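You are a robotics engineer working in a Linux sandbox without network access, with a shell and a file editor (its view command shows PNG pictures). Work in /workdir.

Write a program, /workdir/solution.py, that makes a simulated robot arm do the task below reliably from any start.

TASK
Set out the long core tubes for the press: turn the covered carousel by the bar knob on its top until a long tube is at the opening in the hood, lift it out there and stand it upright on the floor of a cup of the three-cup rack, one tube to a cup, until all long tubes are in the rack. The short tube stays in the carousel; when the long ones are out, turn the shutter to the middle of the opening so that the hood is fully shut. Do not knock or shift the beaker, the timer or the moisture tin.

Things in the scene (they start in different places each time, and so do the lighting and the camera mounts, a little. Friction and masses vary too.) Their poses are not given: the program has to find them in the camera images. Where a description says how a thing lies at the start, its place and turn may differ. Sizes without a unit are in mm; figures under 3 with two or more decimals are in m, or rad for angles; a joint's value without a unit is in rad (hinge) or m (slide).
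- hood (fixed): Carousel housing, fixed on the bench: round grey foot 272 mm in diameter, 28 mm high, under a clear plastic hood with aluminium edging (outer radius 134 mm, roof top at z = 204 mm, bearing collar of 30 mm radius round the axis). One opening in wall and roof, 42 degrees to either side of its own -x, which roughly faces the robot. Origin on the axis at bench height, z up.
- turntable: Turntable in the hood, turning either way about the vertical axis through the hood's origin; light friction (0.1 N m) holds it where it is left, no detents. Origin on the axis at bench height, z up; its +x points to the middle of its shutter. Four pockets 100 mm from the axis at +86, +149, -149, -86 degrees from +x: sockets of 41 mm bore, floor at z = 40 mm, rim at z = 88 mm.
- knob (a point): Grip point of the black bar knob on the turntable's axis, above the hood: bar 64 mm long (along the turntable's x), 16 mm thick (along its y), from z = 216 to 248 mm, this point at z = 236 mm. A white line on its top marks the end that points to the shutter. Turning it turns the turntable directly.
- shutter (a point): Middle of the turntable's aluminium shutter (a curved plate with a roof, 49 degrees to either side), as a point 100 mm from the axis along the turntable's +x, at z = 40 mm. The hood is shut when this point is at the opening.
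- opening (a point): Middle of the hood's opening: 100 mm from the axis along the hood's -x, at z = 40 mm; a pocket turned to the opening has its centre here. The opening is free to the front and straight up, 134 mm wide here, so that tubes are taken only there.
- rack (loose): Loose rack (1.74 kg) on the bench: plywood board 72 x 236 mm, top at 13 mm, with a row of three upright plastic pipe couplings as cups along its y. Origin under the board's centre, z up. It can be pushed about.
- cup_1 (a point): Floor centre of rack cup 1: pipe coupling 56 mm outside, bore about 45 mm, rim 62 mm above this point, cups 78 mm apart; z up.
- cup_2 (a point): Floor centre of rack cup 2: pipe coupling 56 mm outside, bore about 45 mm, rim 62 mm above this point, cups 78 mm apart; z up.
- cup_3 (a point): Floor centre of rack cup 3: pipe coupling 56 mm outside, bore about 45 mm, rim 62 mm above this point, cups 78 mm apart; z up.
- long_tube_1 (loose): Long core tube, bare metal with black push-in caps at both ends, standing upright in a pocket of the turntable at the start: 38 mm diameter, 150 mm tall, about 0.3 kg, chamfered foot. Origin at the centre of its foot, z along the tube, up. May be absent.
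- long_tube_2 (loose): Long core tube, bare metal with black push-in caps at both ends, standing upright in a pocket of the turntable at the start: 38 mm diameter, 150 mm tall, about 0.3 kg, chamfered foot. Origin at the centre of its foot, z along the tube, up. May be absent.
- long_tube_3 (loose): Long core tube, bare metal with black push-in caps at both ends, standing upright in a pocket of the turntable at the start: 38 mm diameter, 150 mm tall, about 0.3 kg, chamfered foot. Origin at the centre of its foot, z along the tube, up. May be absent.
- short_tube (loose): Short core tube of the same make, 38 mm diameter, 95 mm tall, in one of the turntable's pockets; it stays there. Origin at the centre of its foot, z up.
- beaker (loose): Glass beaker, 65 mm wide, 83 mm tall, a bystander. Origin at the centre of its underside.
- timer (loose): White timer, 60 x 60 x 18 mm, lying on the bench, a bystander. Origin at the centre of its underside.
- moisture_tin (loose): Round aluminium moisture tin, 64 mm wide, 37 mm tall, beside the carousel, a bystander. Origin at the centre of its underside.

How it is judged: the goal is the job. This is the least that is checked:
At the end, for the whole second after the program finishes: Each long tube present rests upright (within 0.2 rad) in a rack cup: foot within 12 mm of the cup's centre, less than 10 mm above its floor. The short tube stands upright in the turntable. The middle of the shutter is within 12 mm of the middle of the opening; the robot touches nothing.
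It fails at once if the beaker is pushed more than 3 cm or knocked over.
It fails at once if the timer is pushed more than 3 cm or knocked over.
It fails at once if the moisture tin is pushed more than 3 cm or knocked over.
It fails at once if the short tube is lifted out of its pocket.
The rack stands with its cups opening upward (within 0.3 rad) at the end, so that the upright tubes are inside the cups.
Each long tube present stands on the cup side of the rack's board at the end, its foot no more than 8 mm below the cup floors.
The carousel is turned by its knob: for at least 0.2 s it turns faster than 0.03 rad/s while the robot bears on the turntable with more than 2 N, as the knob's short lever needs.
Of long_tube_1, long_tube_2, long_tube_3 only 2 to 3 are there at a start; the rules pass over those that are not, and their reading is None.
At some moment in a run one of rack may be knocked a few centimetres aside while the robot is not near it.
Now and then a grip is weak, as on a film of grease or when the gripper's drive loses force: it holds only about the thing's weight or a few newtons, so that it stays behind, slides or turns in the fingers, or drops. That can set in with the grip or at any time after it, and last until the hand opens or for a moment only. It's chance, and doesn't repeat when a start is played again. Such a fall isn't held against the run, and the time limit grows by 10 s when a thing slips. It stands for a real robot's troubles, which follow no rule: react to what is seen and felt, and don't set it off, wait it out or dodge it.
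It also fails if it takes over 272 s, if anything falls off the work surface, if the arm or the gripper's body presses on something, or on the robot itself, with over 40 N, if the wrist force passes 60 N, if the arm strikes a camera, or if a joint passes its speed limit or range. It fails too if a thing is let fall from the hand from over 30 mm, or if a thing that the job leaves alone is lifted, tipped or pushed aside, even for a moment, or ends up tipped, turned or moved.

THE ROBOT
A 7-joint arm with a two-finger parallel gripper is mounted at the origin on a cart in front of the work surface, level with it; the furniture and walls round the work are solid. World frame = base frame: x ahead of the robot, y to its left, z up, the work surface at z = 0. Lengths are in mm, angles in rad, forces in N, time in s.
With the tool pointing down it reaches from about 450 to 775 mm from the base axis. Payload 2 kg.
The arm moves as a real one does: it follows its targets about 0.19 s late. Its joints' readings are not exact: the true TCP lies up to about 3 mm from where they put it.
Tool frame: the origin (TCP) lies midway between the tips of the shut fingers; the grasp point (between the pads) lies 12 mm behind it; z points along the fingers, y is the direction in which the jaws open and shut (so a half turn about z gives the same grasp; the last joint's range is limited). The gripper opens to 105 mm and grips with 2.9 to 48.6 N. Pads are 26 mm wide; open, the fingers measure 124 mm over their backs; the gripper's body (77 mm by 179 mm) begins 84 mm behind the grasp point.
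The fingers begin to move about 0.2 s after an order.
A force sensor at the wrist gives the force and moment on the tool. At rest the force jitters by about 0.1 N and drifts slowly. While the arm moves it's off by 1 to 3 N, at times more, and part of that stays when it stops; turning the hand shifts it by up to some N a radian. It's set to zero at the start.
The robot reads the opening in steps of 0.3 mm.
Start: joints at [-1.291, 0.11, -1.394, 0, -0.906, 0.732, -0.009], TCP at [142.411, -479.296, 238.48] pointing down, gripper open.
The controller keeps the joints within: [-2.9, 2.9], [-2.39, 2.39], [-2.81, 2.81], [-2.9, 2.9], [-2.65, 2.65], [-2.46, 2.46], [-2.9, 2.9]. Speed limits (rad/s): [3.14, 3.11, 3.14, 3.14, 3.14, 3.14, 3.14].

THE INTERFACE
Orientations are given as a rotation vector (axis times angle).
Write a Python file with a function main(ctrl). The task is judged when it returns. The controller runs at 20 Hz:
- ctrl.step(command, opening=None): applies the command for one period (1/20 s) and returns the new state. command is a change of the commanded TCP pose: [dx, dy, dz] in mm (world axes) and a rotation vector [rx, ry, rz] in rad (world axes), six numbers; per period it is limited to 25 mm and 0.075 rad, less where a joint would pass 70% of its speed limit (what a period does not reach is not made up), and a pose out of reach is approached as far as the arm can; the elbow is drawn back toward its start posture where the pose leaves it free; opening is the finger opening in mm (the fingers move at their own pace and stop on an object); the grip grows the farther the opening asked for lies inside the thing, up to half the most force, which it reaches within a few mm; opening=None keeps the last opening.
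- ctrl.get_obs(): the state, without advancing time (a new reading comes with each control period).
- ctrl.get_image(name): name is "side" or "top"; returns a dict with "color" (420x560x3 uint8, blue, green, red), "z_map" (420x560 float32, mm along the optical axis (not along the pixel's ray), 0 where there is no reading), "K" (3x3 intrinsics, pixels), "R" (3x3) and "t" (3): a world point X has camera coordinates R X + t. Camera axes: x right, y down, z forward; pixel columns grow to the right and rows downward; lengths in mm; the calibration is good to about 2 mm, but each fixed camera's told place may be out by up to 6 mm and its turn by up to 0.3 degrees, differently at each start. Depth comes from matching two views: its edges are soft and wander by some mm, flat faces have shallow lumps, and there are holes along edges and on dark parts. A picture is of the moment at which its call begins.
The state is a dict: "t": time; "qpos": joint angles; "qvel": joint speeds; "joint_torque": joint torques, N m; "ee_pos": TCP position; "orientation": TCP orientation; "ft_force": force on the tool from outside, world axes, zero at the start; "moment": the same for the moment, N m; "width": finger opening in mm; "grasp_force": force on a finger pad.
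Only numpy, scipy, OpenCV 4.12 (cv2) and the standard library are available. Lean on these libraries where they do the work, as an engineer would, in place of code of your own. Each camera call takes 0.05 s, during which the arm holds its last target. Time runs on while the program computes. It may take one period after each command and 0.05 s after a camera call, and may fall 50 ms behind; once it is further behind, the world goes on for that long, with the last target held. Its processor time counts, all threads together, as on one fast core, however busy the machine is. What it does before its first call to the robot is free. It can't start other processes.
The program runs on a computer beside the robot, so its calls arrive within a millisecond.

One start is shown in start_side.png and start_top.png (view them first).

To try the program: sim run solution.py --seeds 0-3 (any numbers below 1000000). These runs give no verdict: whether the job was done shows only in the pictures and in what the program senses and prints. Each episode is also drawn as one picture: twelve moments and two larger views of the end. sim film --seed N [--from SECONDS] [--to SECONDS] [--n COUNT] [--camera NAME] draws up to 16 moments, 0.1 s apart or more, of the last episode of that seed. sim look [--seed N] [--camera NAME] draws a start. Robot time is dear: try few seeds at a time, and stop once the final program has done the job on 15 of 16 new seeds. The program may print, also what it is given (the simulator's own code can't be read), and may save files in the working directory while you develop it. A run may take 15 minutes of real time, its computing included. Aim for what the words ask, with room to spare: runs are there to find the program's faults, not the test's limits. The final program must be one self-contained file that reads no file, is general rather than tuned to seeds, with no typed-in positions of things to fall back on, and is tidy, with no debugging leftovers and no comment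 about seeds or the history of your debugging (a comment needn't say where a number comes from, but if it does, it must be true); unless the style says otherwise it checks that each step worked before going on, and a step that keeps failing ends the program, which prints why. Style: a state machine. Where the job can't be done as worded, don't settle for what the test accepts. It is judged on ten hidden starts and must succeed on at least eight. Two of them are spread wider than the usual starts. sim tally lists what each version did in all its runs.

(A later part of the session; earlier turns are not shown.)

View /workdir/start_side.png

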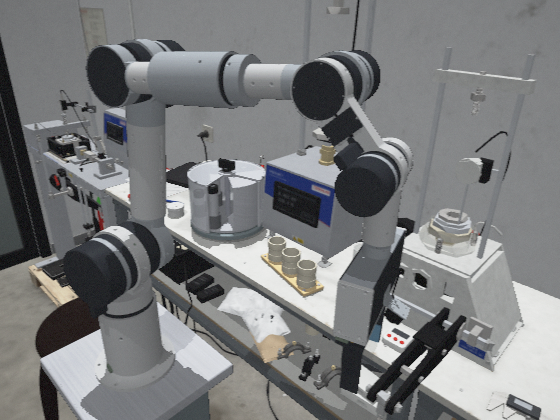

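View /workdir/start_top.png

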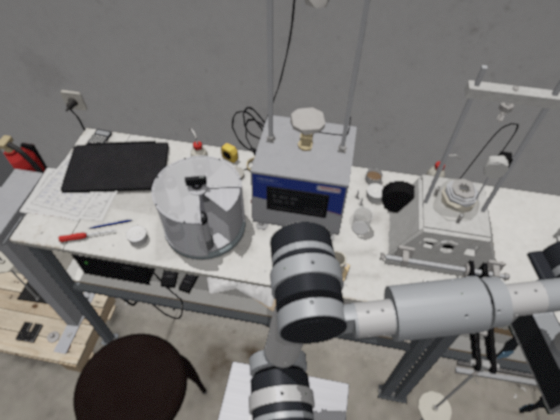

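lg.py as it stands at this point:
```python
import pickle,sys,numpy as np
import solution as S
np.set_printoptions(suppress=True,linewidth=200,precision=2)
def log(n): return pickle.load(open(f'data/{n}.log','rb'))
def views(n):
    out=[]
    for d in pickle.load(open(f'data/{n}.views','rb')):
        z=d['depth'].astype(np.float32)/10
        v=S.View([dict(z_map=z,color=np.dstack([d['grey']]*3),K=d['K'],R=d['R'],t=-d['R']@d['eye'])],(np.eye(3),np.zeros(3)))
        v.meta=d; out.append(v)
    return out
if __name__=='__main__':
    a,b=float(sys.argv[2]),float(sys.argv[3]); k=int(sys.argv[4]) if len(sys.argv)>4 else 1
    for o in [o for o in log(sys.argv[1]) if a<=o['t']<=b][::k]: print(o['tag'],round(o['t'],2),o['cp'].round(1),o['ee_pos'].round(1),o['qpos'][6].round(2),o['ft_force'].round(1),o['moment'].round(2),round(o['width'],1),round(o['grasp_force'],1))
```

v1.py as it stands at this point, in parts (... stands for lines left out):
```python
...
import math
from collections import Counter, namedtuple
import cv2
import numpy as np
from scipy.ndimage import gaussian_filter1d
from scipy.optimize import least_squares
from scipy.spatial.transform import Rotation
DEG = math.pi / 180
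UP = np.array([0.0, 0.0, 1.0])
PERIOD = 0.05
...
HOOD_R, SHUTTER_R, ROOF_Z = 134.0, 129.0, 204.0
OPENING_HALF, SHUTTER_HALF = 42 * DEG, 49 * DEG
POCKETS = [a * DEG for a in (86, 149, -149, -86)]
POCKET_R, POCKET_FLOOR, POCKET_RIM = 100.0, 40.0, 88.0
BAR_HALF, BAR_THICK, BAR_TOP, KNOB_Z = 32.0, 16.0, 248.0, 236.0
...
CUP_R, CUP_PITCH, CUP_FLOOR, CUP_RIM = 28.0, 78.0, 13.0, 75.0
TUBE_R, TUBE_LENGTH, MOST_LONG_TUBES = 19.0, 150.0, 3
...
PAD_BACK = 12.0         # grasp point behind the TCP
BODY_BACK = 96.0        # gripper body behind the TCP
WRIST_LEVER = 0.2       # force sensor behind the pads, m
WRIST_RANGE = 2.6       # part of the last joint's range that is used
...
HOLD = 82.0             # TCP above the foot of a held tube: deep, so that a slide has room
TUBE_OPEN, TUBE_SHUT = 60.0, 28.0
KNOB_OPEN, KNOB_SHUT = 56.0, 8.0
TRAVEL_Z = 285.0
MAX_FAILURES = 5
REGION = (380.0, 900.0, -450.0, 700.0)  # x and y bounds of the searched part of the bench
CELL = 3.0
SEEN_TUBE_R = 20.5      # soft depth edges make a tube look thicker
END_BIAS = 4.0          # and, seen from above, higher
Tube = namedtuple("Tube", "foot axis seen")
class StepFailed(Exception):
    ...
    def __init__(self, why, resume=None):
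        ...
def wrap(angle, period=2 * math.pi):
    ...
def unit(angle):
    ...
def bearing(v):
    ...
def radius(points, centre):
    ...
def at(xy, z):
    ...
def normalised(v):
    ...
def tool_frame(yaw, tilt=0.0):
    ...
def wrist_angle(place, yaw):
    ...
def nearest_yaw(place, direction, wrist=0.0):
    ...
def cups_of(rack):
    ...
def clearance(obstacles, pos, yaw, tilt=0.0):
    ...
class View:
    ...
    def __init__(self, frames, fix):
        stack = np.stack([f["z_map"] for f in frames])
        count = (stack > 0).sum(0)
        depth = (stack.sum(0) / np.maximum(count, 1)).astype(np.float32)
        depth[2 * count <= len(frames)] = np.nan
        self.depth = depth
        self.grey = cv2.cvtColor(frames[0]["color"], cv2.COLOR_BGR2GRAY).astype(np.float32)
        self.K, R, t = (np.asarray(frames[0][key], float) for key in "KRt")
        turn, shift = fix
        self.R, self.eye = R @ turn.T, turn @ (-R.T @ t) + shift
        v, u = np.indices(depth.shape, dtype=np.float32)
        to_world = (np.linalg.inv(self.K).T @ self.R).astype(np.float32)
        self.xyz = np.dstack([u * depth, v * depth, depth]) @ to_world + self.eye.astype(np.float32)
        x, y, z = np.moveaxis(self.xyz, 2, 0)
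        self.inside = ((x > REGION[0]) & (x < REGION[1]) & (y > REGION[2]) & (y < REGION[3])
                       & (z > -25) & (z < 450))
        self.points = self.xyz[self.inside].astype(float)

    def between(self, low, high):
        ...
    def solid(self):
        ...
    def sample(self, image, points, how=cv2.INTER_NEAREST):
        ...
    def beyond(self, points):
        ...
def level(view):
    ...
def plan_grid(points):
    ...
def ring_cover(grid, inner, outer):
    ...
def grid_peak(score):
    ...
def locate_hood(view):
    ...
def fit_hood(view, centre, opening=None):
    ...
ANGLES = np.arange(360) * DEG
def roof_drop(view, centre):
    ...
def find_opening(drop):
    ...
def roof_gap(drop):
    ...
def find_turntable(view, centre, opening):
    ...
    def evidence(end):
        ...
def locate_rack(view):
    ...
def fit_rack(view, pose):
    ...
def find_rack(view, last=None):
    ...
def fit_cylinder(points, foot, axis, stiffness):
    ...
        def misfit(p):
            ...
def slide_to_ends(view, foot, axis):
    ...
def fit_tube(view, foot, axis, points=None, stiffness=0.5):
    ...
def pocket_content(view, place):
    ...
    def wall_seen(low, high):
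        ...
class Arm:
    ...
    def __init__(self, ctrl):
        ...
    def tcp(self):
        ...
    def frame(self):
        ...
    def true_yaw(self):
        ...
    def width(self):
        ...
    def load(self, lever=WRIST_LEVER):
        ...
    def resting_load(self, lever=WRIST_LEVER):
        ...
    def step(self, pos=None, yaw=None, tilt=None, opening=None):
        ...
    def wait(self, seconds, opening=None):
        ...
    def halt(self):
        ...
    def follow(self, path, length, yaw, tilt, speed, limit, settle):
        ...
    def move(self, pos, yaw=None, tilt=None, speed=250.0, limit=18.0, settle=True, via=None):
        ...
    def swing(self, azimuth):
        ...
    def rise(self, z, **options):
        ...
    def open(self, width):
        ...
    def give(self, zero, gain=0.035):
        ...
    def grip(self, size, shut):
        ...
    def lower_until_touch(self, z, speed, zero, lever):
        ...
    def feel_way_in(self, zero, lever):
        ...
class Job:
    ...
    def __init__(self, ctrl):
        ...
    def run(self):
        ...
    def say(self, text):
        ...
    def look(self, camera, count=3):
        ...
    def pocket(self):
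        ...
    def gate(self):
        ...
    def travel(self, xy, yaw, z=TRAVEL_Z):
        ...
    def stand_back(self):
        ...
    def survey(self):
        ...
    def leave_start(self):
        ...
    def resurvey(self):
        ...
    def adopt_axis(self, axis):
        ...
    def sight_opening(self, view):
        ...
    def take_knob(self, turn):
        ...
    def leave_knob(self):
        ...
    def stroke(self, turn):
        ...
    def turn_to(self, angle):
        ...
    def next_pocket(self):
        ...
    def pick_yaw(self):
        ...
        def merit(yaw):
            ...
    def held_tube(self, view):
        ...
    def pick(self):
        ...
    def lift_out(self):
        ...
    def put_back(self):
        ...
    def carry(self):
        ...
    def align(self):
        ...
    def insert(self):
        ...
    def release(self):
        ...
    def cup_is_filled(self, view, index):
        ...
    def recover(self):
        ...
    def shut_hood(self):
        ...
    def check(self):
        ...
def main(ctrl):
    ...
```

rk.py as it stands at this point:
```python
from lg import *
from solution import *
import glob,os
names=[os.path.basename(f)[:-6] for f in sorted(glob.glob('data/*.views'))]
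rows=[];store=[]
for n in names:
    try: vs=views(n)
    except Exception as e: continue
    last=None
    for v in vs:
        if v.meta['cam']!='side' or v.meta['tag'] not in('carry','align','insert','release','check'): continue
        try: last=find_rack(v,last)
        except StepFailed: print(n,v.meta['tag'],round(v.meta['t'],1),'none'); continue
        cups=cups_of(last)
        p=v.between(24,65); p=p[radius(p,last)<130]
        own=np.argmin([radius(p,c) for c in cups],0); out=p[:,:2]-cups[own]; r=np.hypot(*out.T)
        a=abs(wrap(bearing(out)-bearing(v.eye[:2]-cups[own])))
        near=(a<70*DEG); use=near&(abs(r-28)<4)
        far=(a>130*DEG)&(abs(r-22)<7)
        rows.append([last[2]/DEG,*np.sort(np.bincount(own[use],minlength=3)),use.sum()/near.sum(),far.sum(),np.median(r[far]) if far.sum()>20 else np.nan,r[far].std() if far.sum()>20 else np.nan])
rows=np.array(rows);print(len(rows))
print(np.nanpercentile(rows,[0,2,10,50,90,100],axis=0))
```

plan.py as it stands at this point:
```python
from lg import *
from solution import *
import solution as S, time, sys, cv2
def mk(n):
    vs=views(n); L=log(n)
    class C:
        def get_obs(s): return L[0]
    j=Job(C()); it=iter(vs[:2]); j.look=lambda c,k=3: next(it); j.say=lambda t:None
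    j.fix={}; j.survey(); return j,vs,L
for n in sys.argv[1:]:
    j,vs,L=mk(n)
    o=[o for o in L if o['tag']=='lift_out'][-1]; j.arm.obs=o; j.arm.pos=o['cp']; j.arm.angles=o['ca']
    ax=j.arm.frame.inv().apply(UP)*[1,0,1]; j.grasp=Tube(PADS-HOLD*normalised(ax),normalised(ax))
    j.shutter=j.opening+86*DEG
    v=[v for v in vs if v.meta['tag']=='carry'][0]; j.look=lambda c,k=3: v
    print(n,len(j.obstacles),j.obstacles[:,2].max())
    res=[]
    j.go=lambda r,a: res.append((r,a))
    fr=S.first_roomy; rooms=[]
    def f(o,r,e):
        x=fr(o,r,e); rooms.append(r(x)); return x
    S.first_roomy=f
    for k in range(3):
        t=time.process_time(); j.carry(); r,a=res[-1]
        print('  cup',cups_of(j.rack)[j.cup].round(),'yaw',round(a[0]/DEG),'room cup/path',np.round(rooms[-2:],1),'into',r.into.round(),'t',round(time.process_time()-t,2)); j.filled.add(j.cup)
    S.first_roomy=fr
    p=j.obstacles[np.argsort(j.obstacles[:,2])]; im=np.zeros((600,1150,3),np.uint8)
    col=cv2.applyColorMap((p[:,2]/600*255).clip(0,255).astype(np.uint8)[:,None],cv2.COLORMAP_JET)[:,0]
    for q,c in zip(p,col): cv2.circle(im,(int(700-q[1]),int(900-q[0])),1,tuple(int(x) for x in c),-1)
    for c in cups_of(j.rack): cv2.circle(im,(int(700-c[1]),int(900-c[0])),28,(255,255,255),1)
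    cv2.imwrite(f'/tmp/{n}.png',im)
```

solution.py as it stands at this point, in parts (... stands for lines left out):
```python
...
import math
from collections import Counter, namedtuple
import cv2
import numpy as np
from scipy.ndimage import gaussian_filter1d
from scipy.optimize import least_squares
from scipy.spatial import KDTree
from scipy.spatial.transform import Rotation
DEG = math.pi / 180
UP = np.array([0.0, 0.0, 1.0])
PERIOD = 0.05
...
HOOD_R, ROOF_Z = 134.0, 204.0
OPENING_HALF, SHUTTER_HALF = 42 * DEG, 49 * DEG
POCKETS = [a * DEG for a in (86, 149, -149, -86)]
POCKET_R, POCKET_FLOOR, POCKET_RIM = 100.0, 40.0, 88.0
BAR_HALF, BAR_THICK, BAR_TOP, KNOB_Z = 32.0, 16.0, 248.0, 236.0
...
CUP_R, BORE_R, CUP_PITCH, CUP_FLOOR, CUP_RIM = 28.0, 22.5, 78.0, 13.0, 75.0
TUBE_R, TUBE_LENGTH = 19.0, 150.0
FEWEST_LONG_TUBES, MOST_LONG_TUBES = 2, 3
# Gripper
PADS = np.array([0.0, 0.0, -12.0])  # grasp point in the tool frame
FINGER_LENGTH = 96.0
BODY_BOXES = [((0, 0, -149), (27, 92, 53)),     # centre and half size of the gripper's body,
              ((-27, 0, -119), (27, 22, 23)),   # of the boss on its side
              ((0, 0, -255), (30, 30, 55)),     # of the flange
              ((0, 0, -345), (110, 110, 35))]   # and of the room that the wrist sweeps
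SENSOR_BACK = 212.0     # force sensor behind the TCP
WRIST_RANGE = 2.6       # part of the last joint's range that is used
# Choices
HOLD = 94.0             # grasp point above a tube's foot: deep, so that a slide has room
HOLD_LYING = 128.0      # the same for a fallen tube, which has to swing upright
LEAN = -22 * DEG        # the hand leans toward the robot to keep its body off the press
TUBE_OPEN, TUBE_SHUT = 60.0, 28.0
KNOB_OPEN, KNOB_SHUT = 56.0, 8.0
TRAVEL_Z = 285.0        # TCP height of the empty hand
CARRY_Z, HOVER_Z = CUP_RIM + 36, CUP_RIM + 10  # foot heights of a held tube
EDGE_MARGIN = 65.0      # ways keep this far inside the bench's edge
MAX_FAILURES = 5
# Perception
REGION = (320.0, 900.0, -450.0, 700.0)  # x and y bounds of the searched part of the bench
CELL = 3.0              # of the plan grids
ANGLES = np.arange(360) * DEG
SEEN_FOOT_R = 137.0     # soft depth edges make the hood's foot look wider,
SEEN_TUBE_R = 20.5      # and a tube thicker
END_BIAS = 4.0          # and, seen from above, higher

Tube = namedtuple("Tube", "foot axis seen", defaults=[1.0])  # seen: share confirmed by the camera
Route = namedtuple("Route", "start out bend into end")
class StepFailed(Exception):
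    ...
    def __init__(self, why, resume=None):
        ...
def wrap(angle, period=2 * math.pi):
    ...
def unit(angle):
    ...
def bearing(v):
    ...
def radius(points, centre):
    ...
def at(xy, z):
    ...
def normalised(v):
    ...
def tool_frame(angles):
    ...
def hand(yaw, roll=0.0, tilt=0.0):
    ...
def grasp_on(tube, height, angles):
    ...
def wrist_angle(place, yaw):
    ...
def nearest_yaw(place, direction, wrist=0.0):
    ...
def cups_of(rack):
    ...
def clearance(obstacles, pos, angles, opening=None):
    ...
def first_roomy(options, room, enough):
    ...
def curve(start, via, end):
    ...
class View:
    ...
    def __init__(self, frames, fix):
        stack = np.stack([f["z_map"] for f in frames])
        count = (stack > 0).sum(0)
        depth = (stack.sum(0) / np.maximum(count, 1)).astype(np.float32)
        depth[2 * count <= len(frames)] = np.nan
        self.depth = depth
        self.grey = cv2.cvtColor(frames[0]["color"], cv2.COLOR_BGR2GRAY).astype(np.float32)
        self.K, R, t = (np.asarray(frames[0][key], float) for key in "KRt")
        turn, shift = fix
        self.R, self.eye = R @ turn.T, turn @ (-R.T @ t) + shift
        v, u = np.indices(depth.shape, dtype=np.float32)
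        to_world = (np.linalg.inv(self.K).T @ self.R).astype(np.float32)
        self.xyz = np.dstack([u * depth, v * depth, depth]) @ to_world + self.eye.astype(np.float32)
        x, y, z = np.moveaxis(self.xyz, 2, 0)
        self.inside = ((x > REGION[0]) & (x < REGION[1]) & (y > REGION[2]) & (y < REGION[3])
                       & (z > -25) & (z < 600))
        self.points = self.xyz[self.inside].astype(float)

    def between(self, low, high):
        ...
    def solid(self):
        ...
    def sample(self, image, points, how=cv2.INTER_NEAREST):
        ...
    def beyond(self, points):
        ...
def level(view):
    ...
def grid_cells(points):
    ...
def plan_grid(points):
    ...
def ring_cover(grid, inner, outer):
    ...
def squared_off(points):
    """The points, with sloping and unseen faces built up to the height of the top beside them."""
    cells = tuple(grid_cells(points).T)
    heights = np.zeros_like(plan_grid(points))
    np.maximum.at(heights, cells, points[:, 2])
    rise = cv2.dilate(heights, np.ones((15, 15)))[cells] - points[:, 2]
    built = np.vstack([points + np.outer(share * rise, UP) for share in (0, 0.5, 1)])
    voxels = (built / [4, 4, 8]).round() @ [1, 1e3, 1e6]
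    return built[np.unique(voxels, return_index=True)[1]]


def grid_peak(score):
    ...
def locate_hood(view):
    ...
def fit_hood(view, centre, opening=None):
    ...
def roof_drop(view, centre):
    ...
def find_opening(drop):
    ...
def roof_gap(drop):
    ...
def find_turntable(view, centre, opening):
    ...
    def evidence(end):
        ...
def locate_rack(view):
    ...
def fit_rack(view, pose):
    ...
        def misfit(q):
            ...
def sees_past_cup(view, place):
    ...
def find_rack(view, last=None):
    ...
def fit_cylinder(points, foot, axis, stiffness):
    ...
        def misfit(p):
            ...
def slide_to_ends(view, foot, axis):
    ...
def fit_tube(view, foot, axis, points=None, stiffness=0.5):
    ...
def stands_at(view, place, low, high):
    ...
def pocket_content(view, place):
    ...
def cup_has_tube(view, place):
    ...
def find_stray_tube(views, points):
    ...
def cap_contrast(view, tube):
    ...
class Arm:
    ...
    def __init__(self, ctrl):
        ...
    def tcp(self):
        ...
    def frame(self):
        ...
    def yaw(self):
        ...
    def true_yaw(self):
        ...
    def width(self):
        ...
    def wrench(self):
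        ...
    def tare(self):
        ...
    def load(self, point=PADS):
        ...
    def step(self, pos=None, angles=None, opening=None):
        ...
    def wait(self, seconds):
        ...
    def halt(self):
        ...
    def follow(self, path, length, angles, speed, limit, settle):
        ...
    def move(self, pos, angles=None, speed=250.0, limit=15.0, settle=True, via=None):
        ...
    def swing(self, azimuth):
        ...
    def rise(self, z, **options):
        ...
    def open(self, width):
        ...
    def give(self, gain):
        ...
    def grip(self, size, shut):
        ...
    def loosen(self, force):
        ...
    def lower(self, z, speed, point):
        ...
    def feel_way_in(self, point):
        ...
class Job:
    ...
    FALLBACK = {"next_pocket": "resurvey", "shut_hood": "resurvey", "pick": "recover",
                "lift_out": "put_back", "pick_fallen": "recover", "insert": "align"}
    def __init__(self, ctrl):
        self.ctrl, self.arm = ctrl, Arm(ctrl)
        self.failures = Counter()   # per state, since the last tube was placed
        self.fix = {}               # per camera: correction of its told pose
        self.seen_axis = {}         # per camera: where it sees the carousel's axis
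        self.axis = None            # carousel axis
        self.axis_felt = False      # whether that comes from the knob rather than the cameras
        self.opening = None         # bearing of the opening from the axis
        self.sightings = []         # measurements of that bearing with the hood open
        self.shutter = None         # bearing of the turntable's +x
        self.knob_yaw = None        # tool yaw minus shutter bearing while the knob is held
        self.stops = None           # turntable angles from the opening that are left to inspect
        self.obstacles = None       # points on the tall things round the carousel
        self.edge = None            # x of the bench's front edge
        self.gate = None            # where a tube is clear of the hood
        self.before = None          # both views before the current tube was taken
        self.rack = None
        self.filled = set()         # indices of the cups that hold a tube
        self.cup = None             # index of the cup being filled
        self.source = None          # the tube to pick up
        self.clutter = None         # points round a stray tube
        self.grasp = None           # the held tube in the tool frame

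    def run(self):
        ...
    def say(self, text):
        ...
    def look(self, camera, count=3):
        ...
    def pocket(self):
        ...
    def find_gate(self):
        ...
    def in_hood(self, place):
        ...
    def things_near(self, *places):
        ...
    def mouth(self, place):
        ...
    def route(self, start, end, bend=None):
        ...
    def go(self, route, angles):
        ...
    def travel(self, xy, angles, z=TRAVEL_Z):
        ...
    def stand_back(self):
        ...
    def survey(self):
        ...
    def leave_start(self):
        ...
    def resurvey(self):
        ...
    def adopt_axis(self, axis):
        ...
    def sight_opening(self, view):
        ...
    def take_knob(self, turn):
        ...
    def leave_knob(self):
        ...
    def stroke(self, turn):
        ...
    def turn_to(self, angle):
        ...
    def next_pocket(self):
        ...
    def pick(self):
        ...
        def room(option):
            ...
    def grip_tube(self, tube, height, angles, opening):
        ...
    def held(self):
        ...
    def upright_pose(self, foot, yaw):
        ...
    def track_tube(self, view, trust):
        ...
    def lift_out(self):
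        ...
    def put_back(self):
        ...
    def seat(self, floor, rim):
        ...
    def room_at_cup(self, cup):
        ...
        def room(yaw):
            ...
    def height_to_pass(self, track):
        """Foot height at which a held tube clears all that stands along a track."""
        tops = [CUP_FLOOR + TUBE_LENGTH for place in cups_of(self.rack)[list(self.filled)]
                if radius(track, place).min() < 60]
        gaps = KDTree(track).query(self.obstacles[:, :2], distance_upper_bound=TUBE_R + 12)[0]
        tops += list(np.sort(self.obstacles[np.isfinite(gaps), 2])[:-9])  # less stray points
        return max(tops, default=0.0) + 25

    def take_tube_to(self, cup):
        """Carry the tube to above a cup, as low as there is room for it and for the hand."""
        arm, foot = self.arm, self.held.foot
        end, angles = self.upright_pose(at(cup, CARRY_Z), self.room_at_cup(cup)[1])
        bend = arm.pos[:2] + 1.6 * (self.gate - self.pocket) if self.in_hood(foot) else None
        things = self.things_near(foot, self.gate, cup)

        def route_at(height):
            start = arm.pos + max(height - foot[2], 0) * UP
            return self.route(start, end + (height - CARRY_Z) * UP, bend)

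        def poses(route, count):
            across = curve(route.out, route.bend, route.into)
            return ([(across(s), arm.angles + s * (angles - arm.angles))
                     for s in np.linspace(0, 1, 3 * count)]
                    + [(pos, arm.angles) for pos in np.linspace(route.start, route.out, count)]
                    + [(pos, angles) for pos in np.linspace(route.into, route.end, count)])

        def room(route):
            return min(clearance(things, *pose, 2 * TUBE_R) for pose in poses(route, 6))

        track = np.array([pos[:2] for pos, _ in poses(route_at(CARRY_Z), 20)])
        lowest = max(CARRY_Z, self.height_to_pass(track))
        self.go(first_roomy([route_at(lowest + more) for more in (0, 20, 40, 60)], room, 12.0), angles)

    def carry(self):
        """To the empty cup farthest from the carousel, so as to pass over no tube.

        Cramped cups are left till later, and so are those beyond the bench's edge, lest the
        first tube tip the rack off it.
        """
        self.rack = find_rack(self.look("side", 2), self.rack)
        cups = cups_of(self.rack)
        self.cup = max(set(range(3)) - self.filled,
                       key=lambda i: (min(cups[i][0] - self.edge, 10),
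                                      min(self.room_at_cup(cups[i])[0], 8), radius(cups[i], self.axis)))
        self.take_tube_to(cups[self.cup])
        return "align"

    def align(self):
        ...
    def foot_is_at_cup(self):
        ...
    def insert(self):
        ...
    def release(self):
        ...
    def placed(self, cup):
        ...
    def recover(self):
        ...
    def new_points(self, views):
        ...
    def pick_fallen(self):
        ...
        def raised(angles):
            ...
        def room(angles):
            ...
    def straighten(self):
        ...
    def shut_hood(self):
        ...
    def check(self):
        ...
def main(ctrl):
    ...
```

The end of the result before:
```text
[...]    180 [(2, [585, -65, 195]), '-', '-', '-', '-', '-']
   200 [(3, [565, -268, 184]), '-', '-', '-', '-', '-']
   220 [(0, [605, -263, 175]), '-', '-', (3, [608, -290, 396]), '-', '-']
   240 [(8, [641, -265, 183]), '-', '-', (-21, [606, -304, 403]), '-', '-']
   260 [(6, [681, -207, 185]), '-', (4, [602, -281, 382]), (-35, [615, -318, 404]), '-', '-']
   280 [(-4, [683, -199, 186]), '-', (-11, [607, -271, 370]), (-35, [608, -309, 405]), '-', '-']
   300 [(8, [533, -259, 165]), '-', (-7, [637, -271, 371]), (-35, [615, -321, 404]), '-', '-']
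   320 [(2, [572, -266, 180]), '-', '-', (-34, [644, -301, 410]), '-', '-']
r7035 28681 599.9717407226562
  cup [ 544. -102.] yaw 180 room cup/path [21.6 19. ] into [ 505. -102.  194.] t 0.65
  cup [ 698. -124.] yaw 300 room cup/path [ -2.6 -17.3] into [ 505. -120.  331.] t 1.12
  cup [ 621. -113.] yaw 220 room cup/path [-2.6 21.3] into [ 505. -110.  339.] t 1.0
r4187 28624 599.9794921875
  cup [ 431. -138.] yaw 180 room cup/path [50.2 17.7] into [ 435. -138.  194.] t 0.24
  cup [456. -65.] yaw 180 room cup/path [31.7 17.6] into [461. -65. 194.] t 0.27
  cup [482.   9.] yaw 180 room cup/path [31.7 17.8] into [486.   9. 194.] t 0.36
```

```bash
cd /workdir && sed -i 's/& (z > -25) & (z < 600))/\& (z > -25) \& (z < 450))/' solution.py && python3 plan.py r7035 rd969 r2444 r6fc3 && cat > roomy.py <<'E'

_fr = first_roomy
def first_roomy(options, room, enough):
    o = _fr(options, room, enough)
    f = sys._getframe(1)
    if f.f_code.co_name == 'take_tube_to': print('    cup', f.f_locals['cup'].round(), 'yaw', round(f.f_locals['angles'][0]/DEG), 'into', o.into.round(), 'room', round(room(o),1))
    return o
_fw = Arm.feel_way_in
def _f(self,p):
    r=_fw(self,p); print('    spiral',r); return r
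Arm.feel_way_in=_f
E
cat solution.py hook.py roomy.py > dev.py; sim run dev.py --seeds 201,412,435
```

```text
r7035 27826 449.297607421875
  cup [ 544. -102.] yaw 180 room cup/path [21.6 19. ] into [ 505. -102.  194.] t 0.63
  cup [ 621. -113.] yaw 230 room cup/path [-1.6 31.3] into [ 505. -110.  303.] t 0.8
  cup [ 698. -124.] yaw 300 room cup/path [-2.6 15.1] into [ 505. -120.  271.] t 0.62
rd969 26360 449.02691650390625
  cup [ 527. -111.] yaw 180 room cup/path [29.4 19.3] into [ 498. -111.  194.] t 0.53
  cup [465. -64.] yaw 180 room cup/path [40.5 19.3] into [469. -64. 194.] t 0.4
  cup [ 590. -157.] yaw 190 room cup/path [ 7.5 31. ] into [ 498. -156.  271.] t 0.6
r2444 27154 448.42340087890625
  cup [ 451. -171.] yaw 180 room cup/path [29.8 21. ] into [ 456. -171.  194.] t 0.54
  cup [ 529. -164.] yaw 190 room cup/path [11.5 37.2] into [ 507. -163.  271.] t 0.72
  cup [ 606. -156.] yaw 190 room cup/path [ 3.2 31.9] into [ 507. -155.  271.] t 0.63
r6fc3 26610 449.3922119140625
  cup [ 505. -101.] yaw 180 room cup/path [46.6 14.2] into [ 504. -101.  214.] t 0.34
  cup [512. -23.] yaw 180 room cup/path [35.7 13.9] into [504. -23. 214.] t 0.33
  cup [519.  54.] yaw 180 room cup/path [35.7 14.1] into [504.  54. 214.] t 0.37
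seed 201: ran (95.82 s, 1.52 s of it while the program computed)
  peaks (forces smoothed over 0.04 s; joint_speed as a share of its limit): {'wrist_N': 11.76, 'joint_speed': 0.46}
  printed:
    LOG data/r0b3a
    [   0.7 s] carousel at [590. 396.], opening at -116 deg, shutter 37 deg from it
    [  13.8 s] pocket at 86 deg: short
    [  16.6 s] pocket at 149 deg: long
        cup [ 451. -172.] yaw 180 into [ 456. -171.  206.] room 16.5
    [  38.3 s] a tube stands in cup 1
    [  49.3 s] pocket at 211 deg: long
        cup [ 573. -145.] yaw 180 into [ 502. -145.  283.] room 30.7
    [  74.7 s] a tube stands in cup 2
    [  86.3 s] pocket at 274 deg: empty
    [  94.4 s] done: 2 long tubes are in the rack and the hood is shut
seed 412: stopped at 63.97 s: the arm or the gripper's body pressed on something with over 40 N (arm wrist1 on oedometer_1_c8) (63.97 s, 1.39 s of it while the program computed)
  peaks (forces smoothed over 0.04 s; joint_speed as a share of its limit): {'wrist_N': 8.23, 'joint_speed': 0.44}
  printed:
    LOG data/r18a6
    [   0.7 s] carousel at [577. 392.], opening at -122 deg, shutter -17 deg from it
    [  13.5 s] pocket at -86 deg: long
        cup [ 545. -102.] yaw 180 into [ 502. -102.  194.] room 19.6
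    [  36.8 s] a tube stands in cup 3
    [  48.7 s] pocket at -149 deg: long
        cup [ 698. -124.] yaw 300 into [ 502. -120.  271.] room 12.6
seed 435: ran (121.92 s, 1.97 s of it while the program computed)
  peaks (forces smoothed over 0.04 s; joint_speed as a share of its limit): {'wrist_N': 13.78, 'joint_speed': 0.47}
  printed:
    LOG data/rb6de
    [   0.7 s] carousel at [573. 386.], opening at -116 deg, shutter 43 deg from it
    [  13.4 s] pocket at 86 deg: long
        cup [ 590. -158.] yaw 190 into [ 502. -156.  206.] room 27.6
    [  36.9 s] a tube stands in cup 1
    [  48.7 s] pocket at 149 deg: long
        cup [ 527. -111.] yaw 180 into [ 502. -110.  206.] room 27.5
    [  70.1 s] a tube stands in cup 2
    [  81.2 s] pocket at 211 deg: long
        cup [465. -64.] yaw 180 into [469. -64. 206.] room 27.8
    [ 102.7 s] a tube stands in cup 3
    [ 120.5 s] done: 3 long tubes are in the rack and the hood is shut
seed 201 drawn, picture: /workdir/pics/film_64_201.png
seed 412 drawn, picture: /workdir/pics/film_64_412.png
seed 435 drawn, picture: /workdir/pics/film_64_435.png
3 run
```

View /workdir/pics/film_64_412.png

```bash
cd /workdir && python3 lg.py r18a6 61 64 3
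```

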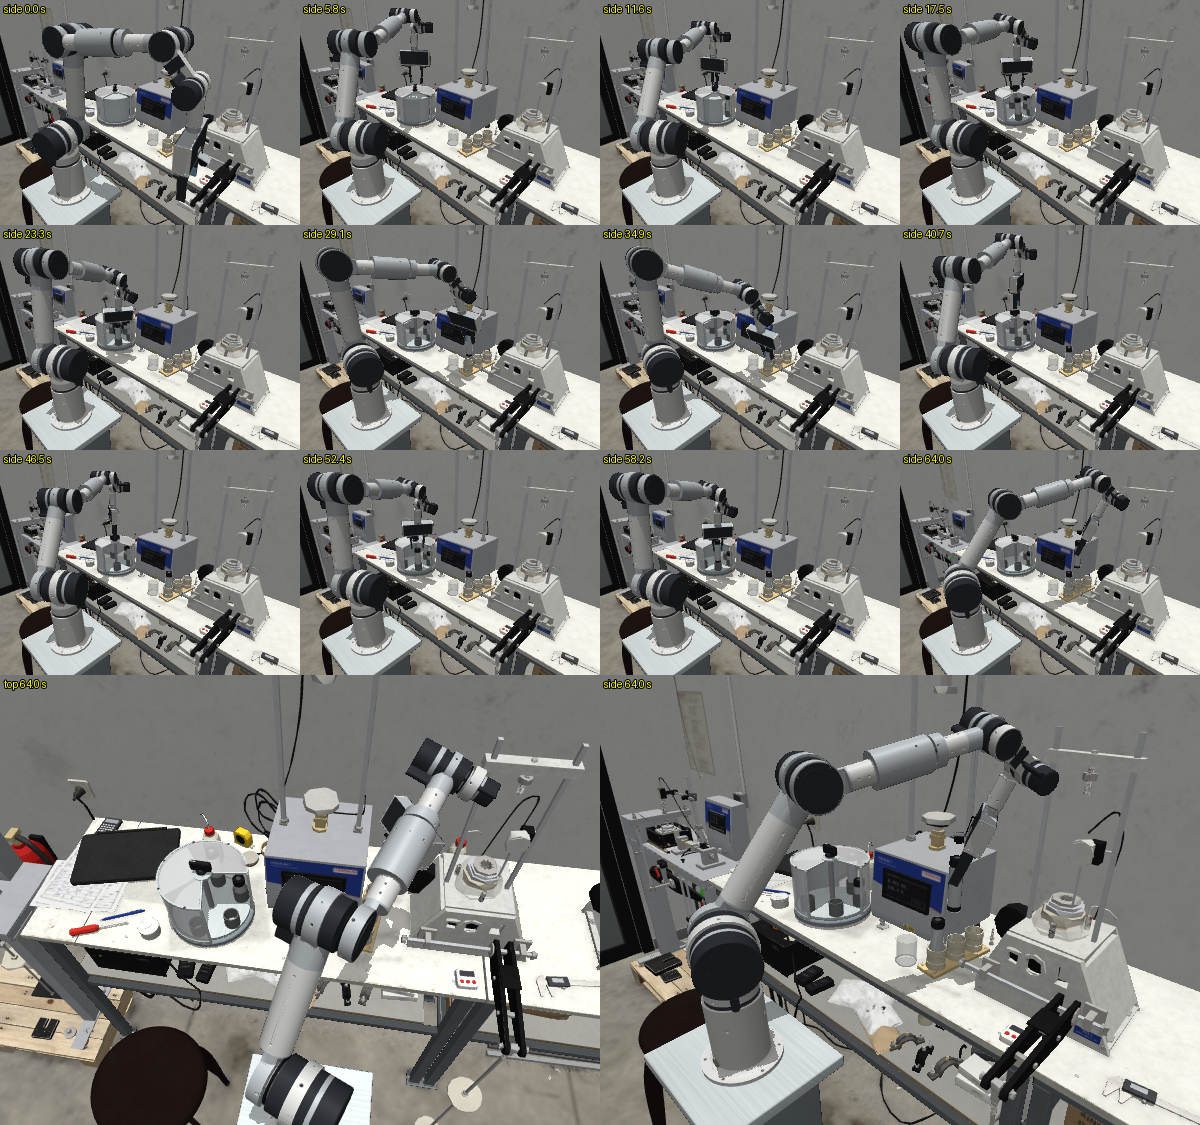

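```text
carry 61.04 [495.4 218.1 270.9] [504.9 253.  274.6] -1.04 [-0.3  0.4 -3.7] [-0.43  0.17 -0.04] 37.5 24.3
carry 61.19 [490.5 182.4 270.9] [498.8 224.9 274.1] -1.2 [-1.1  1.2 -4.4] [-0.43  0.11 -0.04] 37.5 24.3
carry 61.34 [487.5 141.2 270.9] [491.1 190.4 273. ] -1.36 [-2.7  3.1 -3.7] [-0.46  0.16 -0.03] 37.5 24.3
carry 61.49 [486.6  95.9 270.9] [488.2 150.8 273.8] -1.54 [-1.1  1.  -1.2] [-0.47  0.03 -0.04] 37.5 24.3
carry 61.64 [487.6  48.7 270.9] [487.3 108.5 274.4] -1.72 [ 0.9  0.4 -4.2] [-0.52 -0.02 -0.04] 37.5 24.3
carry 61.79 [490.2   2.2 270.9] [488.6  64.1 275.1] -1.89 [-0.6  0.7 -3.2] [-0.5  -0.07 -0.03] 37.5 24.3
carry 61.94 [493.6 -40.4 270.9] [491.2  17.8 275.1] -2.04 [ 1.8  0.6 -4.2] [-0.49 -0.12 -0.04] 37.5 24.3
carry 62.09 [497.1 -76.2 270.9] [494.6 -25.4 275. ] -2.18 [ 1.6 -0.1 -4.3] [-0.51 -0.17 -0.04] 37.5 24.3
carry 62.24 [ 500.1 -102.6  270.9] [497.2 -62.3 275. ] -2.29 [ 0.6  2.3 -4.9] [-0.51 -0.19 -0.05] 37.5 24.3
carry 62.39 [ 501.9 -117.5  270.9] [498.7 -90.3 274.9] -2.37 [-1.8  2.2 -1.6] [-0.5  -0.2  -0.03] 37.5 24.3
carry 62.54 [ 502.3 -120.4  270.9] [ 500.9 -108.2  274.7] -2.42 [-0.8  1.1 -2.9] [-0.49 -0.23 -0.04] 37.5 24.3
carry 62.69 [ 504.3 -120.4  270.9] [ 502.1 -116.4  273.3] -2.44 [-0.6  1.2 -3.1] [-0.47 -0.25 -0.04] 37.5 24.3
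carry 62.84 [ 508.4 -120.4  270.9] [ 503.8 -118.9  272.5] -2.44 [-0.7  1.2 -2.8] [-0.45 -0.23 -0.05] 37.5 24.3
carry 62.99 [ 514.8 -120.4  270.9] [ 507.5 -120.7  272. ] -2.44 [-1.   1.8 -3.2] [-0.44 -0.23 -0.03] 37.5 24.3
carry 63.14 [ 523.1 -120.4  270.9] [ 512.8 -123.3  271.6] -2.44 [-0.7  1.3 -3.1] [-0.45 -0.22 -0.03] 37.5 24.3
carry 63.29 [ 533.3 -120.4  270.9] [ 520.4 -124.3  271.2] -2.43 [ 0.   1.  -2.7] [-0.45 -0.22 -0.03] 37.5 24.3
carry 63.44 [ 545.  -120.4  270.9] [ 530.5 -123.2  271.2] -2.42 [-0.1  0.8 -2.6] [-0.44 -0.23 -0.03] 37.5 24.3
carry 63.59 [ 558.  -120.4  270.9] [ 542.3 -121.6  271.3] -2.41 [-0.9  0.5 -2.7] [-0.44 -0.23 -0.04] 37.5 24.3
carry 63.74 [ 572.  -120.4  270.9] [ 555.1 -121.2  271.4] -2.4 [ 0.3  0.9 -3.5] [-0.45 -0.25 -0.03] 37.5 24.3
carry 63.89 [ 586.6 -120.4  270.9] [ 568.8 -121.2  271.3] -2.39 [-0.5  1.3 -2.4] [-0.44 -0.24 -0.04] 37.5 24.3
```

```bash
cd /workdir && python3 - <<'E'
s=open('solution.py').read()
s=s.replace("& (z > -25) & (z < 450))","& (z > -25) & (z < 800))")
s=s.replace("((0, 0, -345), (110, 110, 35))]   #","((0, 0, -385), (110, 110, 75))]   #")
s=s.replace('''    cells = tuple(grid_cells(points).T)
    heights = np.zeros_like(plan_grid(points))
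''','''    overhead, points = points[points[:, 2] >= OVERHEAD_Z], points[points[:, 2] < OVERHEAD_Z]
    cells = tuple(grid_cells(points).T)
    heights = np.zeros_like(plan_grid(points))
''')
s=s.replace("built = np.vstack([points + np.outer(share * rise, UP) for share in (0, 0.5, 1)])","built = np.vstack([overhead] + [points + np.outer(share * rise, UP) for share in (0, 0.5, 1)])")
s=s.replace("CELL = 3.0  ","OVERHEAD_Z = 450.0      # what is seen above this may have free space under it\nCELL = 3.0  ")
s=s.replace('''        end, angles = self.upright_pose(at(cup, CARRY_Z), self.room_at_cup(cup)[1])
''','''        gap, yaw = self.room_at_cup(cup)
        if gap < -6:
            raise StepFailed("there is no room for the hand at the cup", "carry")
        end, angles = self.upright_pose(at(cup, CARRY_Z), yaw)
''')
s=s.replace('''        gaps = KDTree(track).query(self.obstacles[:, :2], distance_upper_bound=TUBE_R + 12)[0]
        tops += list(np.sort(self.obstacles[np.isfinite(gaps), 2])[:-9])  # less stray points
''','''        points = self.obstacles[self.obstacles[:, 2] < OVERHEAD_Z]
        gaps = KDTree(track).query(points[:, :2], distance_upper_bound=TUBE_R + 12)[0]
        tops += list(np.sort(points[np.isfinite(gaps), 2])[:-9])  # nine stray points are ignored
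''')
open('solution.py','w').write(s)
E
sed -i 's/t=time.process_time(); j.carry(); r,a=res\[-1\]/t=time.process_time()\n        try: j.carry()\n        except StepFailed as e: print("  ",e,rooms[-1]); break\n        r,a=res[-1]/; s#/600\*255#/800*255#' plan.py; python3 plan.py r7035 rd969 r2444 r6fc3 r4187 r07c2; python3 - <<'E'
import sys; sys.argv=sys.argv[:1]
from plan import *
import glob,os
for f in sorted(glob.glob('data/*.views')):
    n=os.path.basename(f)[:-6]; vs=views(n)
    if vs[0].meta['tag']!='survey' or vs[1].meta['tag']!='survey': continue
    j,vs,L=mk(n); o=j.obstacles[j.obstacles[:,2]>450]
    print(n,len(o),np.sort(o[:,0])[[0,2,9]].round(),j.mouth(np.array([700,-200,0.])).round(),j.mouth(np.array([700,60,0.])).round(),j.gate.round())
E
```

```text
r7035 28851 724.796142578125
  cup [ 544. -102.] yaw 180 room cup/path [21.6 19. ] into [ 505. -102.  194.] t 0.65
  cup [ 621. -113.] yaw 230 room cup/path [-1.6 16.8] into [ 505. -110.  303.] t 0.84
  cup [ 698. -124.] yaw 300 room cup/path [ -2.6 -50.6] into [ 505. -120.  331.] t 0.9
rd969 27486 749.7637939453125
  cup [ 527. -111.] yaw 180 room cup/path [29.4 19.3] into [ 498. -111.  194.] t 0.53
  cup [465. -64.] yaw 180 room cup/path [40.5 19.3] into [469. -64. 194.] t 0.58
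  cup [ 590. -157.] yaw 190 room cup/path [ 7.5 28.1] into [ 498. -156.  271.] t 0.78
r2444 28378 770.93603515625
  cup [ 451. -171.] yaw 180 room cup/path [29.8 21. ] into [ 456. -171.  194.] t 0.63
  cup [ 529. -164.] yaw 190 room cup/path [11.5 37.2] into [ 507. -163.  271.] t 0.87
  cup [ 606. -156.] yaw 190 room cup/path [ 3.2 25.4] into [ 507. -155.  271.] t 0.78
r6fc3 27792 754.9204711914062
  cup [ 505. -101.] yaw 180 room cup/path [46.6 14.2] into [ 504. -101.  214.] t 0.37
  cup [512. -23.] yaw 180 room cup/path [35.7 13.9] into [504. -23. 214.] t 0.39
  cup [519.  54.] yaw 180 room cup/path [35.7 14.1] into [504.  54. 214.] t 0.45
r4187 28881 752.0191040039062
  cup [ 431. -138.] yaw 180 room cup/path [50.2 17.7] into [ 435. -138.  194.] t 0.36
  cup [456. -65.] yaw 180 room cup/path [31.7 17.6] into [461. -65. 194.] t 0.34
  cup [482.   9.] yaw 180 room cup/path [31.7 17.8] into [486.   9. 194.] t 0.34
r07c2 28017 730.3883056640625
  cup [ 484. -163.] yaw 160 room cup/path [12.9 25.9] into [ 488. -164.  194.] t 0.42
  cup [469. -86.] yaw 180 room cup/path [34.6 24.8] into [474. -86. 194.] t 0.38
  cup [455. -10.] yaw 180 room cup/path [34.6 25.1] into [459. -10. 194.] t 0.32
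r01e1 1029 [627. 628. 628.] [ 503. -200.    0.] [503.  60.   0.] [479. 267.]
r07c2 1075 [597. 601. 627.] [ 501. -200.    0.] [501.  60.   0.] [474. 259.]
r0a30 1165 [597. 624. 624.] [ 502. -200.    0.] [502.  60.   0.] [492. 251.]
r0b3a 1227 [627. 628. 628.] [ 507. -200.    0.] [507.  60.   0.] [499. 241.]
r140f 1105 [628. 628. 629.] [ 505. -200.    0.] [505.  60.   0.] [504. 247.]
r18a6 1027 [628. 629. 629.] [ 505. -200.    0.] [505.  60.   0.] [483. 238.]
r1d6d 1227 [627. 628. 628.] [ 507. -200.    0.] [507.  60.   0.] [499. 241.]
r2444 1227 [627. 628. 628.] [ 507. -200.    0.] [507.  60.   0.] [499. 241.]
r2785 1123 [624. 625. 626.] [ 501. -200.    0.] [501.  60.   0.] [484. 244.]
r30b0 1153 [627. 627. 628.] [ 503. -200.    0.] [503.  60.   0.] [496. 229.]
r3487443 1075 [625. 625. 625.] [ 503. -200.    0.] [504.  60.   0.] [509. 252.]
r4187 1128 [629. 629. 629.] [ 505. -200.    0.] [505.  60.   0.] [506. 247.]
r46dc 1035 [596. 626. 627.] [ 504. -200.    0.] [504.  60.   0.] [496. 254.]
r485f 1181 [630. 630. 630.] [ 505. -200.    0.] [506.  60.   0.] [489. 222.]
r4cc3 1208 [624. 625. 626.] [ 503. -200.    0.] [503.  60.   0.] [495. 203.]
r5b80 1053 [625. 625. 626.] [ 502. -200.    0.] [502.  60.   0.] [492. 213.]
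r6378 1148 [626. 626. 627.] [ 503. -200.    0.] [503.  60.   0.] [490. 225.]
r64b0 1165 [597. 624. 624.] [ 502. -200.    0.] [502.  60.   0.] [492. 251.]
r6fc3 1184 [625. 625. 626.] [ 504. -200.    0.] [504.  60.   0.] [496. 227.]
r7035 1027 [628. 629. 629.] [ 505. -200.    0.] [505.  60.   0.] [483. 238.]
r70fd 1136 [602. 629. 630.] [ 506. -200.    0.] [506.  60.   0.] [472. 260.]
r89d8 1101 [623. 624. 625.] [ 502. -200.    0.] [502.  60.   0.] [479. 247.]
r8fda 1153 [627. 627. 628.] [ 503. -200.    0.] [503.  60.   0.] [496. 229.]
r9761 1165 [597. 624. 624.] [ 502. -200.    0.] [502.  60.   0.] [492. 251.]
r9f1d 1172 [623. 624. 624.] [ 500. -200.    0.] [500.  60.   0.] [467. 270.]
rb6de 1127 [623. 624. 624.] [ 498. -200.    0.] [498.  60.   0.] [494. 224.]
rb7dd 1131 [631. 632. 633.] [ 507. -200.    0.] [507.  60.   0.] [476. 273.]
rc4ba 1053 [625. 625. 626.] [ 502. -200.    0.] [502.  60.   0.] [492. 213.]
rc90d 1180 [631. 632. 632.] [ 506. -200.    0.] [506.  60.   0.] [491. 204.]
rd003 1073 [598. 628. 629.] [ 503. -200.    0.] [504.  60.   0.] [482. 226.]
rd88f 1198 [620. 622. 623.] [ 501. -200.    0.] [502.  60.   0.] [483. 241.]
rd969 1127 [623. 624. 624.] [ 498. -200.    0.] [498.  60.   0.] [494. 224.]
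rdcf3 1181 [597. 605. 630.] [ 504. -200.    0.] [504.  60.   0.] [469. 273.]
re680 1045 [599. 602. 624.] [ 500. -200.    0.] [503.  60.   0.] [470. 202.]
rea1c 1165 [597. 624. 624.] [ 502. -200.    0.] [502.  60.   0.] [492. 251.]
rf015 1181 [597. 605. 630.] [ 504. -200.    0.] [504.  60.   0.] [469. 273.]
rfc78 1061 [628. 628. 629.] [ 505. -200.    0.] [505.  60.   0.] [486. 225.]
```

```bash
cd /workdir && python3 - <<'E'
s=open('solution.py').read()
s=s.replace('''        if gap < -6:
            raise StepFailed("there is no room for the hand at the cup", "carry")
''','')
s=s.replace('''        self.go(first_roomy([route_at(lowest + more) for more in (0, 20, 40, 60)], room, 12.0), angles)
''','''        best = first_roomy([route_at(lowest + more) for more in (0, 20, 40, 60)], room, 12.0)
        if gap < -6 or room(best) < -20:  # the gripper's boxes and the obstacles both err large
            raise StepFailed("there is no room for the hand at the cup or on the way", "carry")
        self.go(best, angles)
''')
s=s.replace("# points on the tall things round the carousel","# points on the tall things that stand on the bench")
open('solution.py','w').write(s)
E
python3 plan.py r7035; python3 -m pyflakes solution.py; awk 'length>104{print FILENAME": "FNR": "length}' solution.py; diff solution_v56.py solution.py
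```

```text
r7035 28851 724.796142578125
  cup [ 544. -102.] yaw 180 room cup/path [21.6 19. ] into [ 505. -102.  194.] t 0.76
  cup [ 621. -113.] yaw 230 room cup/path [-1.6 16.8] into [ 505. -110.  303.] t 1.0
   there is no room for the hand at the cup or on the way -50.57698421052297
18a19
> from scipy.spatial import KDTree
32c33
< CUP_R, CUP_PITCH, CUP_FLOOR, CUP_RIM = 28.0, 78.0, 13.0, 75.0
---
> CUP_R, BORE_R, CUP_PITCH, CUP_FLOOR, CUP_RIM = 28.0, 22.5, 78.0, 13.0, 75.0
41c42
<               ((0, 0, -345), (110, 110, 35))]   # and of the room that the wrist sweeps
---
>               ((0, 0, -385), (110, 110, 75))]   # and of the room that the wrist sweeps
51a53
> EDGE_MARGIN = 65.0      # ways keep this far inside the bench's edge
54a57
> OVERHEAD_Z = 450.0      # what is seen above this may have free space under it
61a65
> Route = namedtuple("Route", "start out bend into end")
135a140
>     local = local[(abs(local[:, 0]) < 140) & (abs(local[:, 1]) < 140)]
175c180
<                        & (z > -25) & (z < 450))
---
>                        & (z > -25) & (z < 800))
231a237
>     overhead, points = points[points[:, 2] >= OVERHEAD_Z], points[points[:, 2] < OVERHEAD_Z]
236c242
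<     built = np.vstack([points + np.outer(share * rise, UP) for share in (0, 0.5, 1)])
---
>     built = np.vstack([overhead] + [points + np.outer(share * rise, UP) for share in (0, 0.5, 1)])
321c327
<     """Rough rack pose (x, y, bearing of the row): three rings in a row."""
---
>     """Rough rack pose (x, y, bearing of the row): three rings in a row, or failing that, two."""
324c330
<     best, pose = 0.02, None
---
>     best, pose = -1.0, None
329c335
<         score = cup * ends[0] * ends[1]
---
>         score = cup * (ends[0] + 0.05) * (ends[1] + 0.05)
336c342,345
<     """Rack pose from the cups' near walls, or None if they are not about `pose`."""
---
>     """Rack pose near `pose` from the cups' walls, and how many points bear it out.
> 
>     One cup may be hidden, but none may be missing.
>     """
339c348
<     for band in (10, 6, 4):
---
>     for band in (10, 6, 4, 4):
343,349c352,371
<         facing = abs(wrap(bearing(out) - bearing(view.eye[:2] - cups[own]))) < 70 * DEG
<         use = facing & (abs(np.hypot(*out.T) - CUP_R) < band)
<         if np.bincount(own[use], minlength=3).min() < 50:
<             return None
<         pose = least_squares(lambda q: np.hypot(*(points[use, :2] - cups_of(q)[own[use]]).T) - CUP_R,
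<                              pose, loss="soft_l1", f_scale=1.5, x_scale=[1, 1, 0.01]).x
<     return pose if use.sum() > 0.8 * facing.sum() else None
---
>         side = abs(wrap(bearing(out) - bearing(view.eye[:2] - cups[own])))
>         outside, inside = side < 70 * DEG, side > 130 * DEG
>         want = np.where(outside, CUP_R, BORE_R)
>         use = (outside | inside) & (abs(np.hypot(*out.T) - want) < band)
>         if np.median(np.bincount(own[use], minlength=3)) < 30:
>             return pose, 0
> 
>         def misfit(q):
>             return np.hypot(*(points[use, :2] - cups_of(q)[own[use]]).T) - want[use]
> 
>         pose = least_squares(misfit, pose, loss="soft_l1", f_scale=1.5, x_scale=[1, 1, 0.01]).x
>     return pose, 0 if any(sees_past_cup(view, cup) for cup in cups_of(pose)) else use.sum()
> 
> 
> def sees_past_cup(view, place):
>     """Whether the camera looks through where the near or the far wall of a cup would be."""
>     toward = bearing(view.eye[:2] - place)
>     walls = [[at(place + r * unit(toward + a * DEG), CUP_RIM - 17) for a in range(-40, 41, 10)]
>              for r in (CUP_R, -BORE_R)]
>     return (view.beyond(np.array(walls)) > 9).mean(1).max() > 0.3
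353,357c375,379
<     pose = None if last is None else fit_rack(view, last)
<     if pose is None:
<         rough = locate_rack(view)
<         pose = None if rough is None else fit_rack(view, rough)
<     if pose is None:
---
>     """The best of the fits from where the rack last was and from a search, which may be a cup out."""
>     rough = locate_rack(view)
>     guesses = [at(cup, rough[2]) for cup in cups_of(rough)] + ([] if last is None else [last])
>     pose, support = max((fit_rack(view, guess) for guess in guesses), key=lambda fit: fit[1])
>     if support < 150:
657c679
<         self.obstacles = None       # points on the tall things round the carousel
---
>         self.obstacles = None       # points on the tall things that stand on the bench
700c722
<         places.sort(key=lambda place: -min(place[0] - self.edge, 65))
---
>         places.sort(key=lambda place: -min(place[0] - self.edge, EDGE_MARGIN))
706,707c728,729
<     def things_near(self, place):
<         """Points on what the gripper has to keep clear of round `place`."""
---
>     def things_near(self, *places):
>         """Points on what the gripper has to keep clear of round `places`."""
713c735,758
<         return things[radius(things, place) < 280]
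---
>         return things[np.min([radius(things, place) for place in places], 0) < 280]
> 
>     def mouth(self, place):
>         """`place`, drawn back in front of the tall things between it and the carousel."""
>         x, y, z = self.obstacles.T
>         between = x[((y - place[1]) * (y - self.pocket[1]) < 0) & (z > CUP_FLOOR + TUBE_LENGTH)]
>         if self.in_hood(place) or len(between) < 10:
>             return place
>         front = max(np.partition(between, 9)[9] - 80, self.edge + EDGE_MARGIN)
>         return np.array([min(place[0], front), *place[1:]])
> 
>     def route(self, start, end, bend=None):
>         """A way out of a recess, across (bending toward `bend`) and into a recess."""
>         out, into = self.mouth(start), self.mouth(end)
>         return Route(start, out, (out + into) / 2 if bend is None else at(bend, end[2]), into, end)
> 
>     def go(self, route, angles):
>         """Follow a route; the hand turns on the way across."""
>         arm = self.arm
>         arm.rise(route.start[2], settle=False)
>         if radius(route.start, route.out) > 1:
>             arm.move(route.out, speed=150.0, settle=False)
>         arm.move(route.into, angles, speed=300.0, via=route.bend, settle=False)
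>         arm.move(route.end, speed=100.0, limit=10.0)
717,720c762,764
<         self.arm.rise(z - 20, settle=False)
<         via = at(self.gate, z) if self.in_hood(self.arm.pos) != self.in_hood(xy) else None
<         self.arm.move(at(xy, z), angles, speed=300.0, settle=False, via=via)
<         self.arm.wait(0.25)
---
>         start = at(self.arm.pos, max(self.arm.pos[2], z - 20))
>         bend = self.gate if self.in_hood(start) != self.in_hood(xy) else None
>         self.go(self.route(start, at(xy, z), bend), angles)
989,990c1033,1034
<     def cup_yaw(self, cup):
<         """The yaw at which the hand has most room at a cup, leaning toward the robot if it can."""
---
>     def room_at_cup(self, cup):
>         """The hand's room at a cup and the yaw that gives it, leaning toward the robot if it can."""
997c1041
<             return min(clearance(things, pos + dz * UP, angles) for dz in (0, 60))
---
>             return min(clearance(things, pos + dz * UP, angles, TUBE_OPEN) for dz in (0, 60))
1000c1044,1045
<         return first_roomy([y for y in yaws if abs(wrist_angle(cup, y)) < WRIST_RANGE], room, 12.0)
---
>         yaw = first_roomy([y for y in yaws if abs(wrist_angle(cup, y)) < WRIST_RANGE], room, 12.0)
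>         return room(yaw), yaw
1002,1014c1047,1054
<     def take_tube_to(self, cup):
<         """Carry the tube to above a cup, as low as the hand and the placed tubes allow."""
<         arm, start = self.arm, self.held.foot
<         end, angles = self.upright_pose(at(cup, CARRY_Z), self.cup_yaw(cup))
<         bend = start + at(1.6 * (self.gate - self.pocket), 0) * self.in_hood(start)
<         track = curve(start[:2], bend[:2], cup)(np.linspace(0, 1, 40)[:, None])
<         via = at(arm.pos + bend - start, end[2]) if self.in_hood(start) else (arm.pos + end) / 2
<         things = self.things_near(bend)
< 
<         def room(lift):
<             path = curve(arm.pos + lift * UP, via + lift * UP, end + lift * UP)
<             return min(clearance(things, path(s), arm.angles + s * (angles - arm.angles), 2 * TUBE_R)
<                        for s in np.linspace(0, 1, 16))
---
>     def height_to_pass(self, track):
>         """Foot height at which a held tube clears all that stands along a track."""
>         tops = [CUP_FLOOR + TUBE_LENGTH for place in cups_of(self.rack)[list(self.filled)]
>                 if radius(track, place).min() < 60]
>         points = self.obstacles[self.obstacles[:, 2] < OVERHEAD_Z]
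>         gaps = KDTree(track).query(points[:, :2], distance_upper_bound=TUBE_R + 12)[0]
>         tops += list(np.sort(points[np.isfinite(gaps), 2])[:-9])  # nine stray points are ignored
>         return max(tops, default=0.0) + 25
1016,1021c1056,1083
<         if any(radius(track, place).min() < 60 for place in cups_of(self.rack)[list(self.filled)]):
<             lift = CUP_FLOOR + TUBE_LENGTH + 25 - min(start[2], CARRY_Z)
<         else:
<             lift = first_roomy([0, 20, 40, 60], room, 12.0)
<         arm.rise(arm.pos[2] + lift, settle=False)
<         arm.move(end + lift * UP, angles, speed=300.0, via=via + lift * UP)
---
>     def take_tube_to(self, cup):
>         """Carry the tube to above a cup, as low as there is room for it and for the hand."""
>         arm, foot = self.arm, self.held.foot
>         gap, yaw = self.room_at_cup(cup)
>         end, angles = self.upright_pose(at(cup, CARRY_Z), yaw)
>         bend = arm.pos[:2] + 1.6 * (self.gate - self.pocket) if self.in_hood(foot) else None
>         things = self.things_near(foot, self.gate, cup)
> 
>         def route_at(height):
>             start = arm.pos + max(height - foot[2], 0) * UP
>             return self.route(start, end + (height - CARRY_Z) * UP, bend)
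> 
>         def poses(route, count):
>             across = curve(route.out, route.bend, route.into)
>             return ([(across(s), arm.angles + s * (angles - arm.angles))
>                      for s in np.linspace(0, 1, 3 * count)]
>                     + [(pos, arm.angles) for pos in np.linspace(route.start, route.out, count)]
>                     + [(pos, angles) for pos in np.linspace(route.into, route.end, count)])
> 
>         def room(route):
>             return min(clearance(things, *pose, 2 * TUBE_R) for pose in poses(route, 6))
> 
>         track = np.array([pos[:2] for pos, _ in poses(route_at(CARRY_Z), 20)])
>         lowest = max(CARRY_Z, self.height_to_pass(track))
>         best = first_roomy([route_at(lowest + more) for more in (0, 20, 40, 60)], room, 12.0)
>         if gap < -6 or room(best) < -20:  # the gripper's boxes and the obstacles both err large
>             raise StepFailed("there is no room for the hand at the cup or on the way", "carry")
>         self.go(best, angles)
1026c1088,1089
<         Cups beyond the bench's edge come last, lest the first tube tip the rack off it.
---
>         Cramped cups are left till later, and so are those beyond the bench's edge, lest the
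>         first tube tip the rack off it.
1031c1094,1095
<                        key=lambda i: (min(cups[i][0] - self.edge, 10), radius(cups[i], self.axis)))
---
>                        key=lambda i: (min(cups[i][0] - self.edge, 10),
>                                       min(self.room_at_cup(cups[i])[0], 8), radius(cups[i], self.axis)))
```

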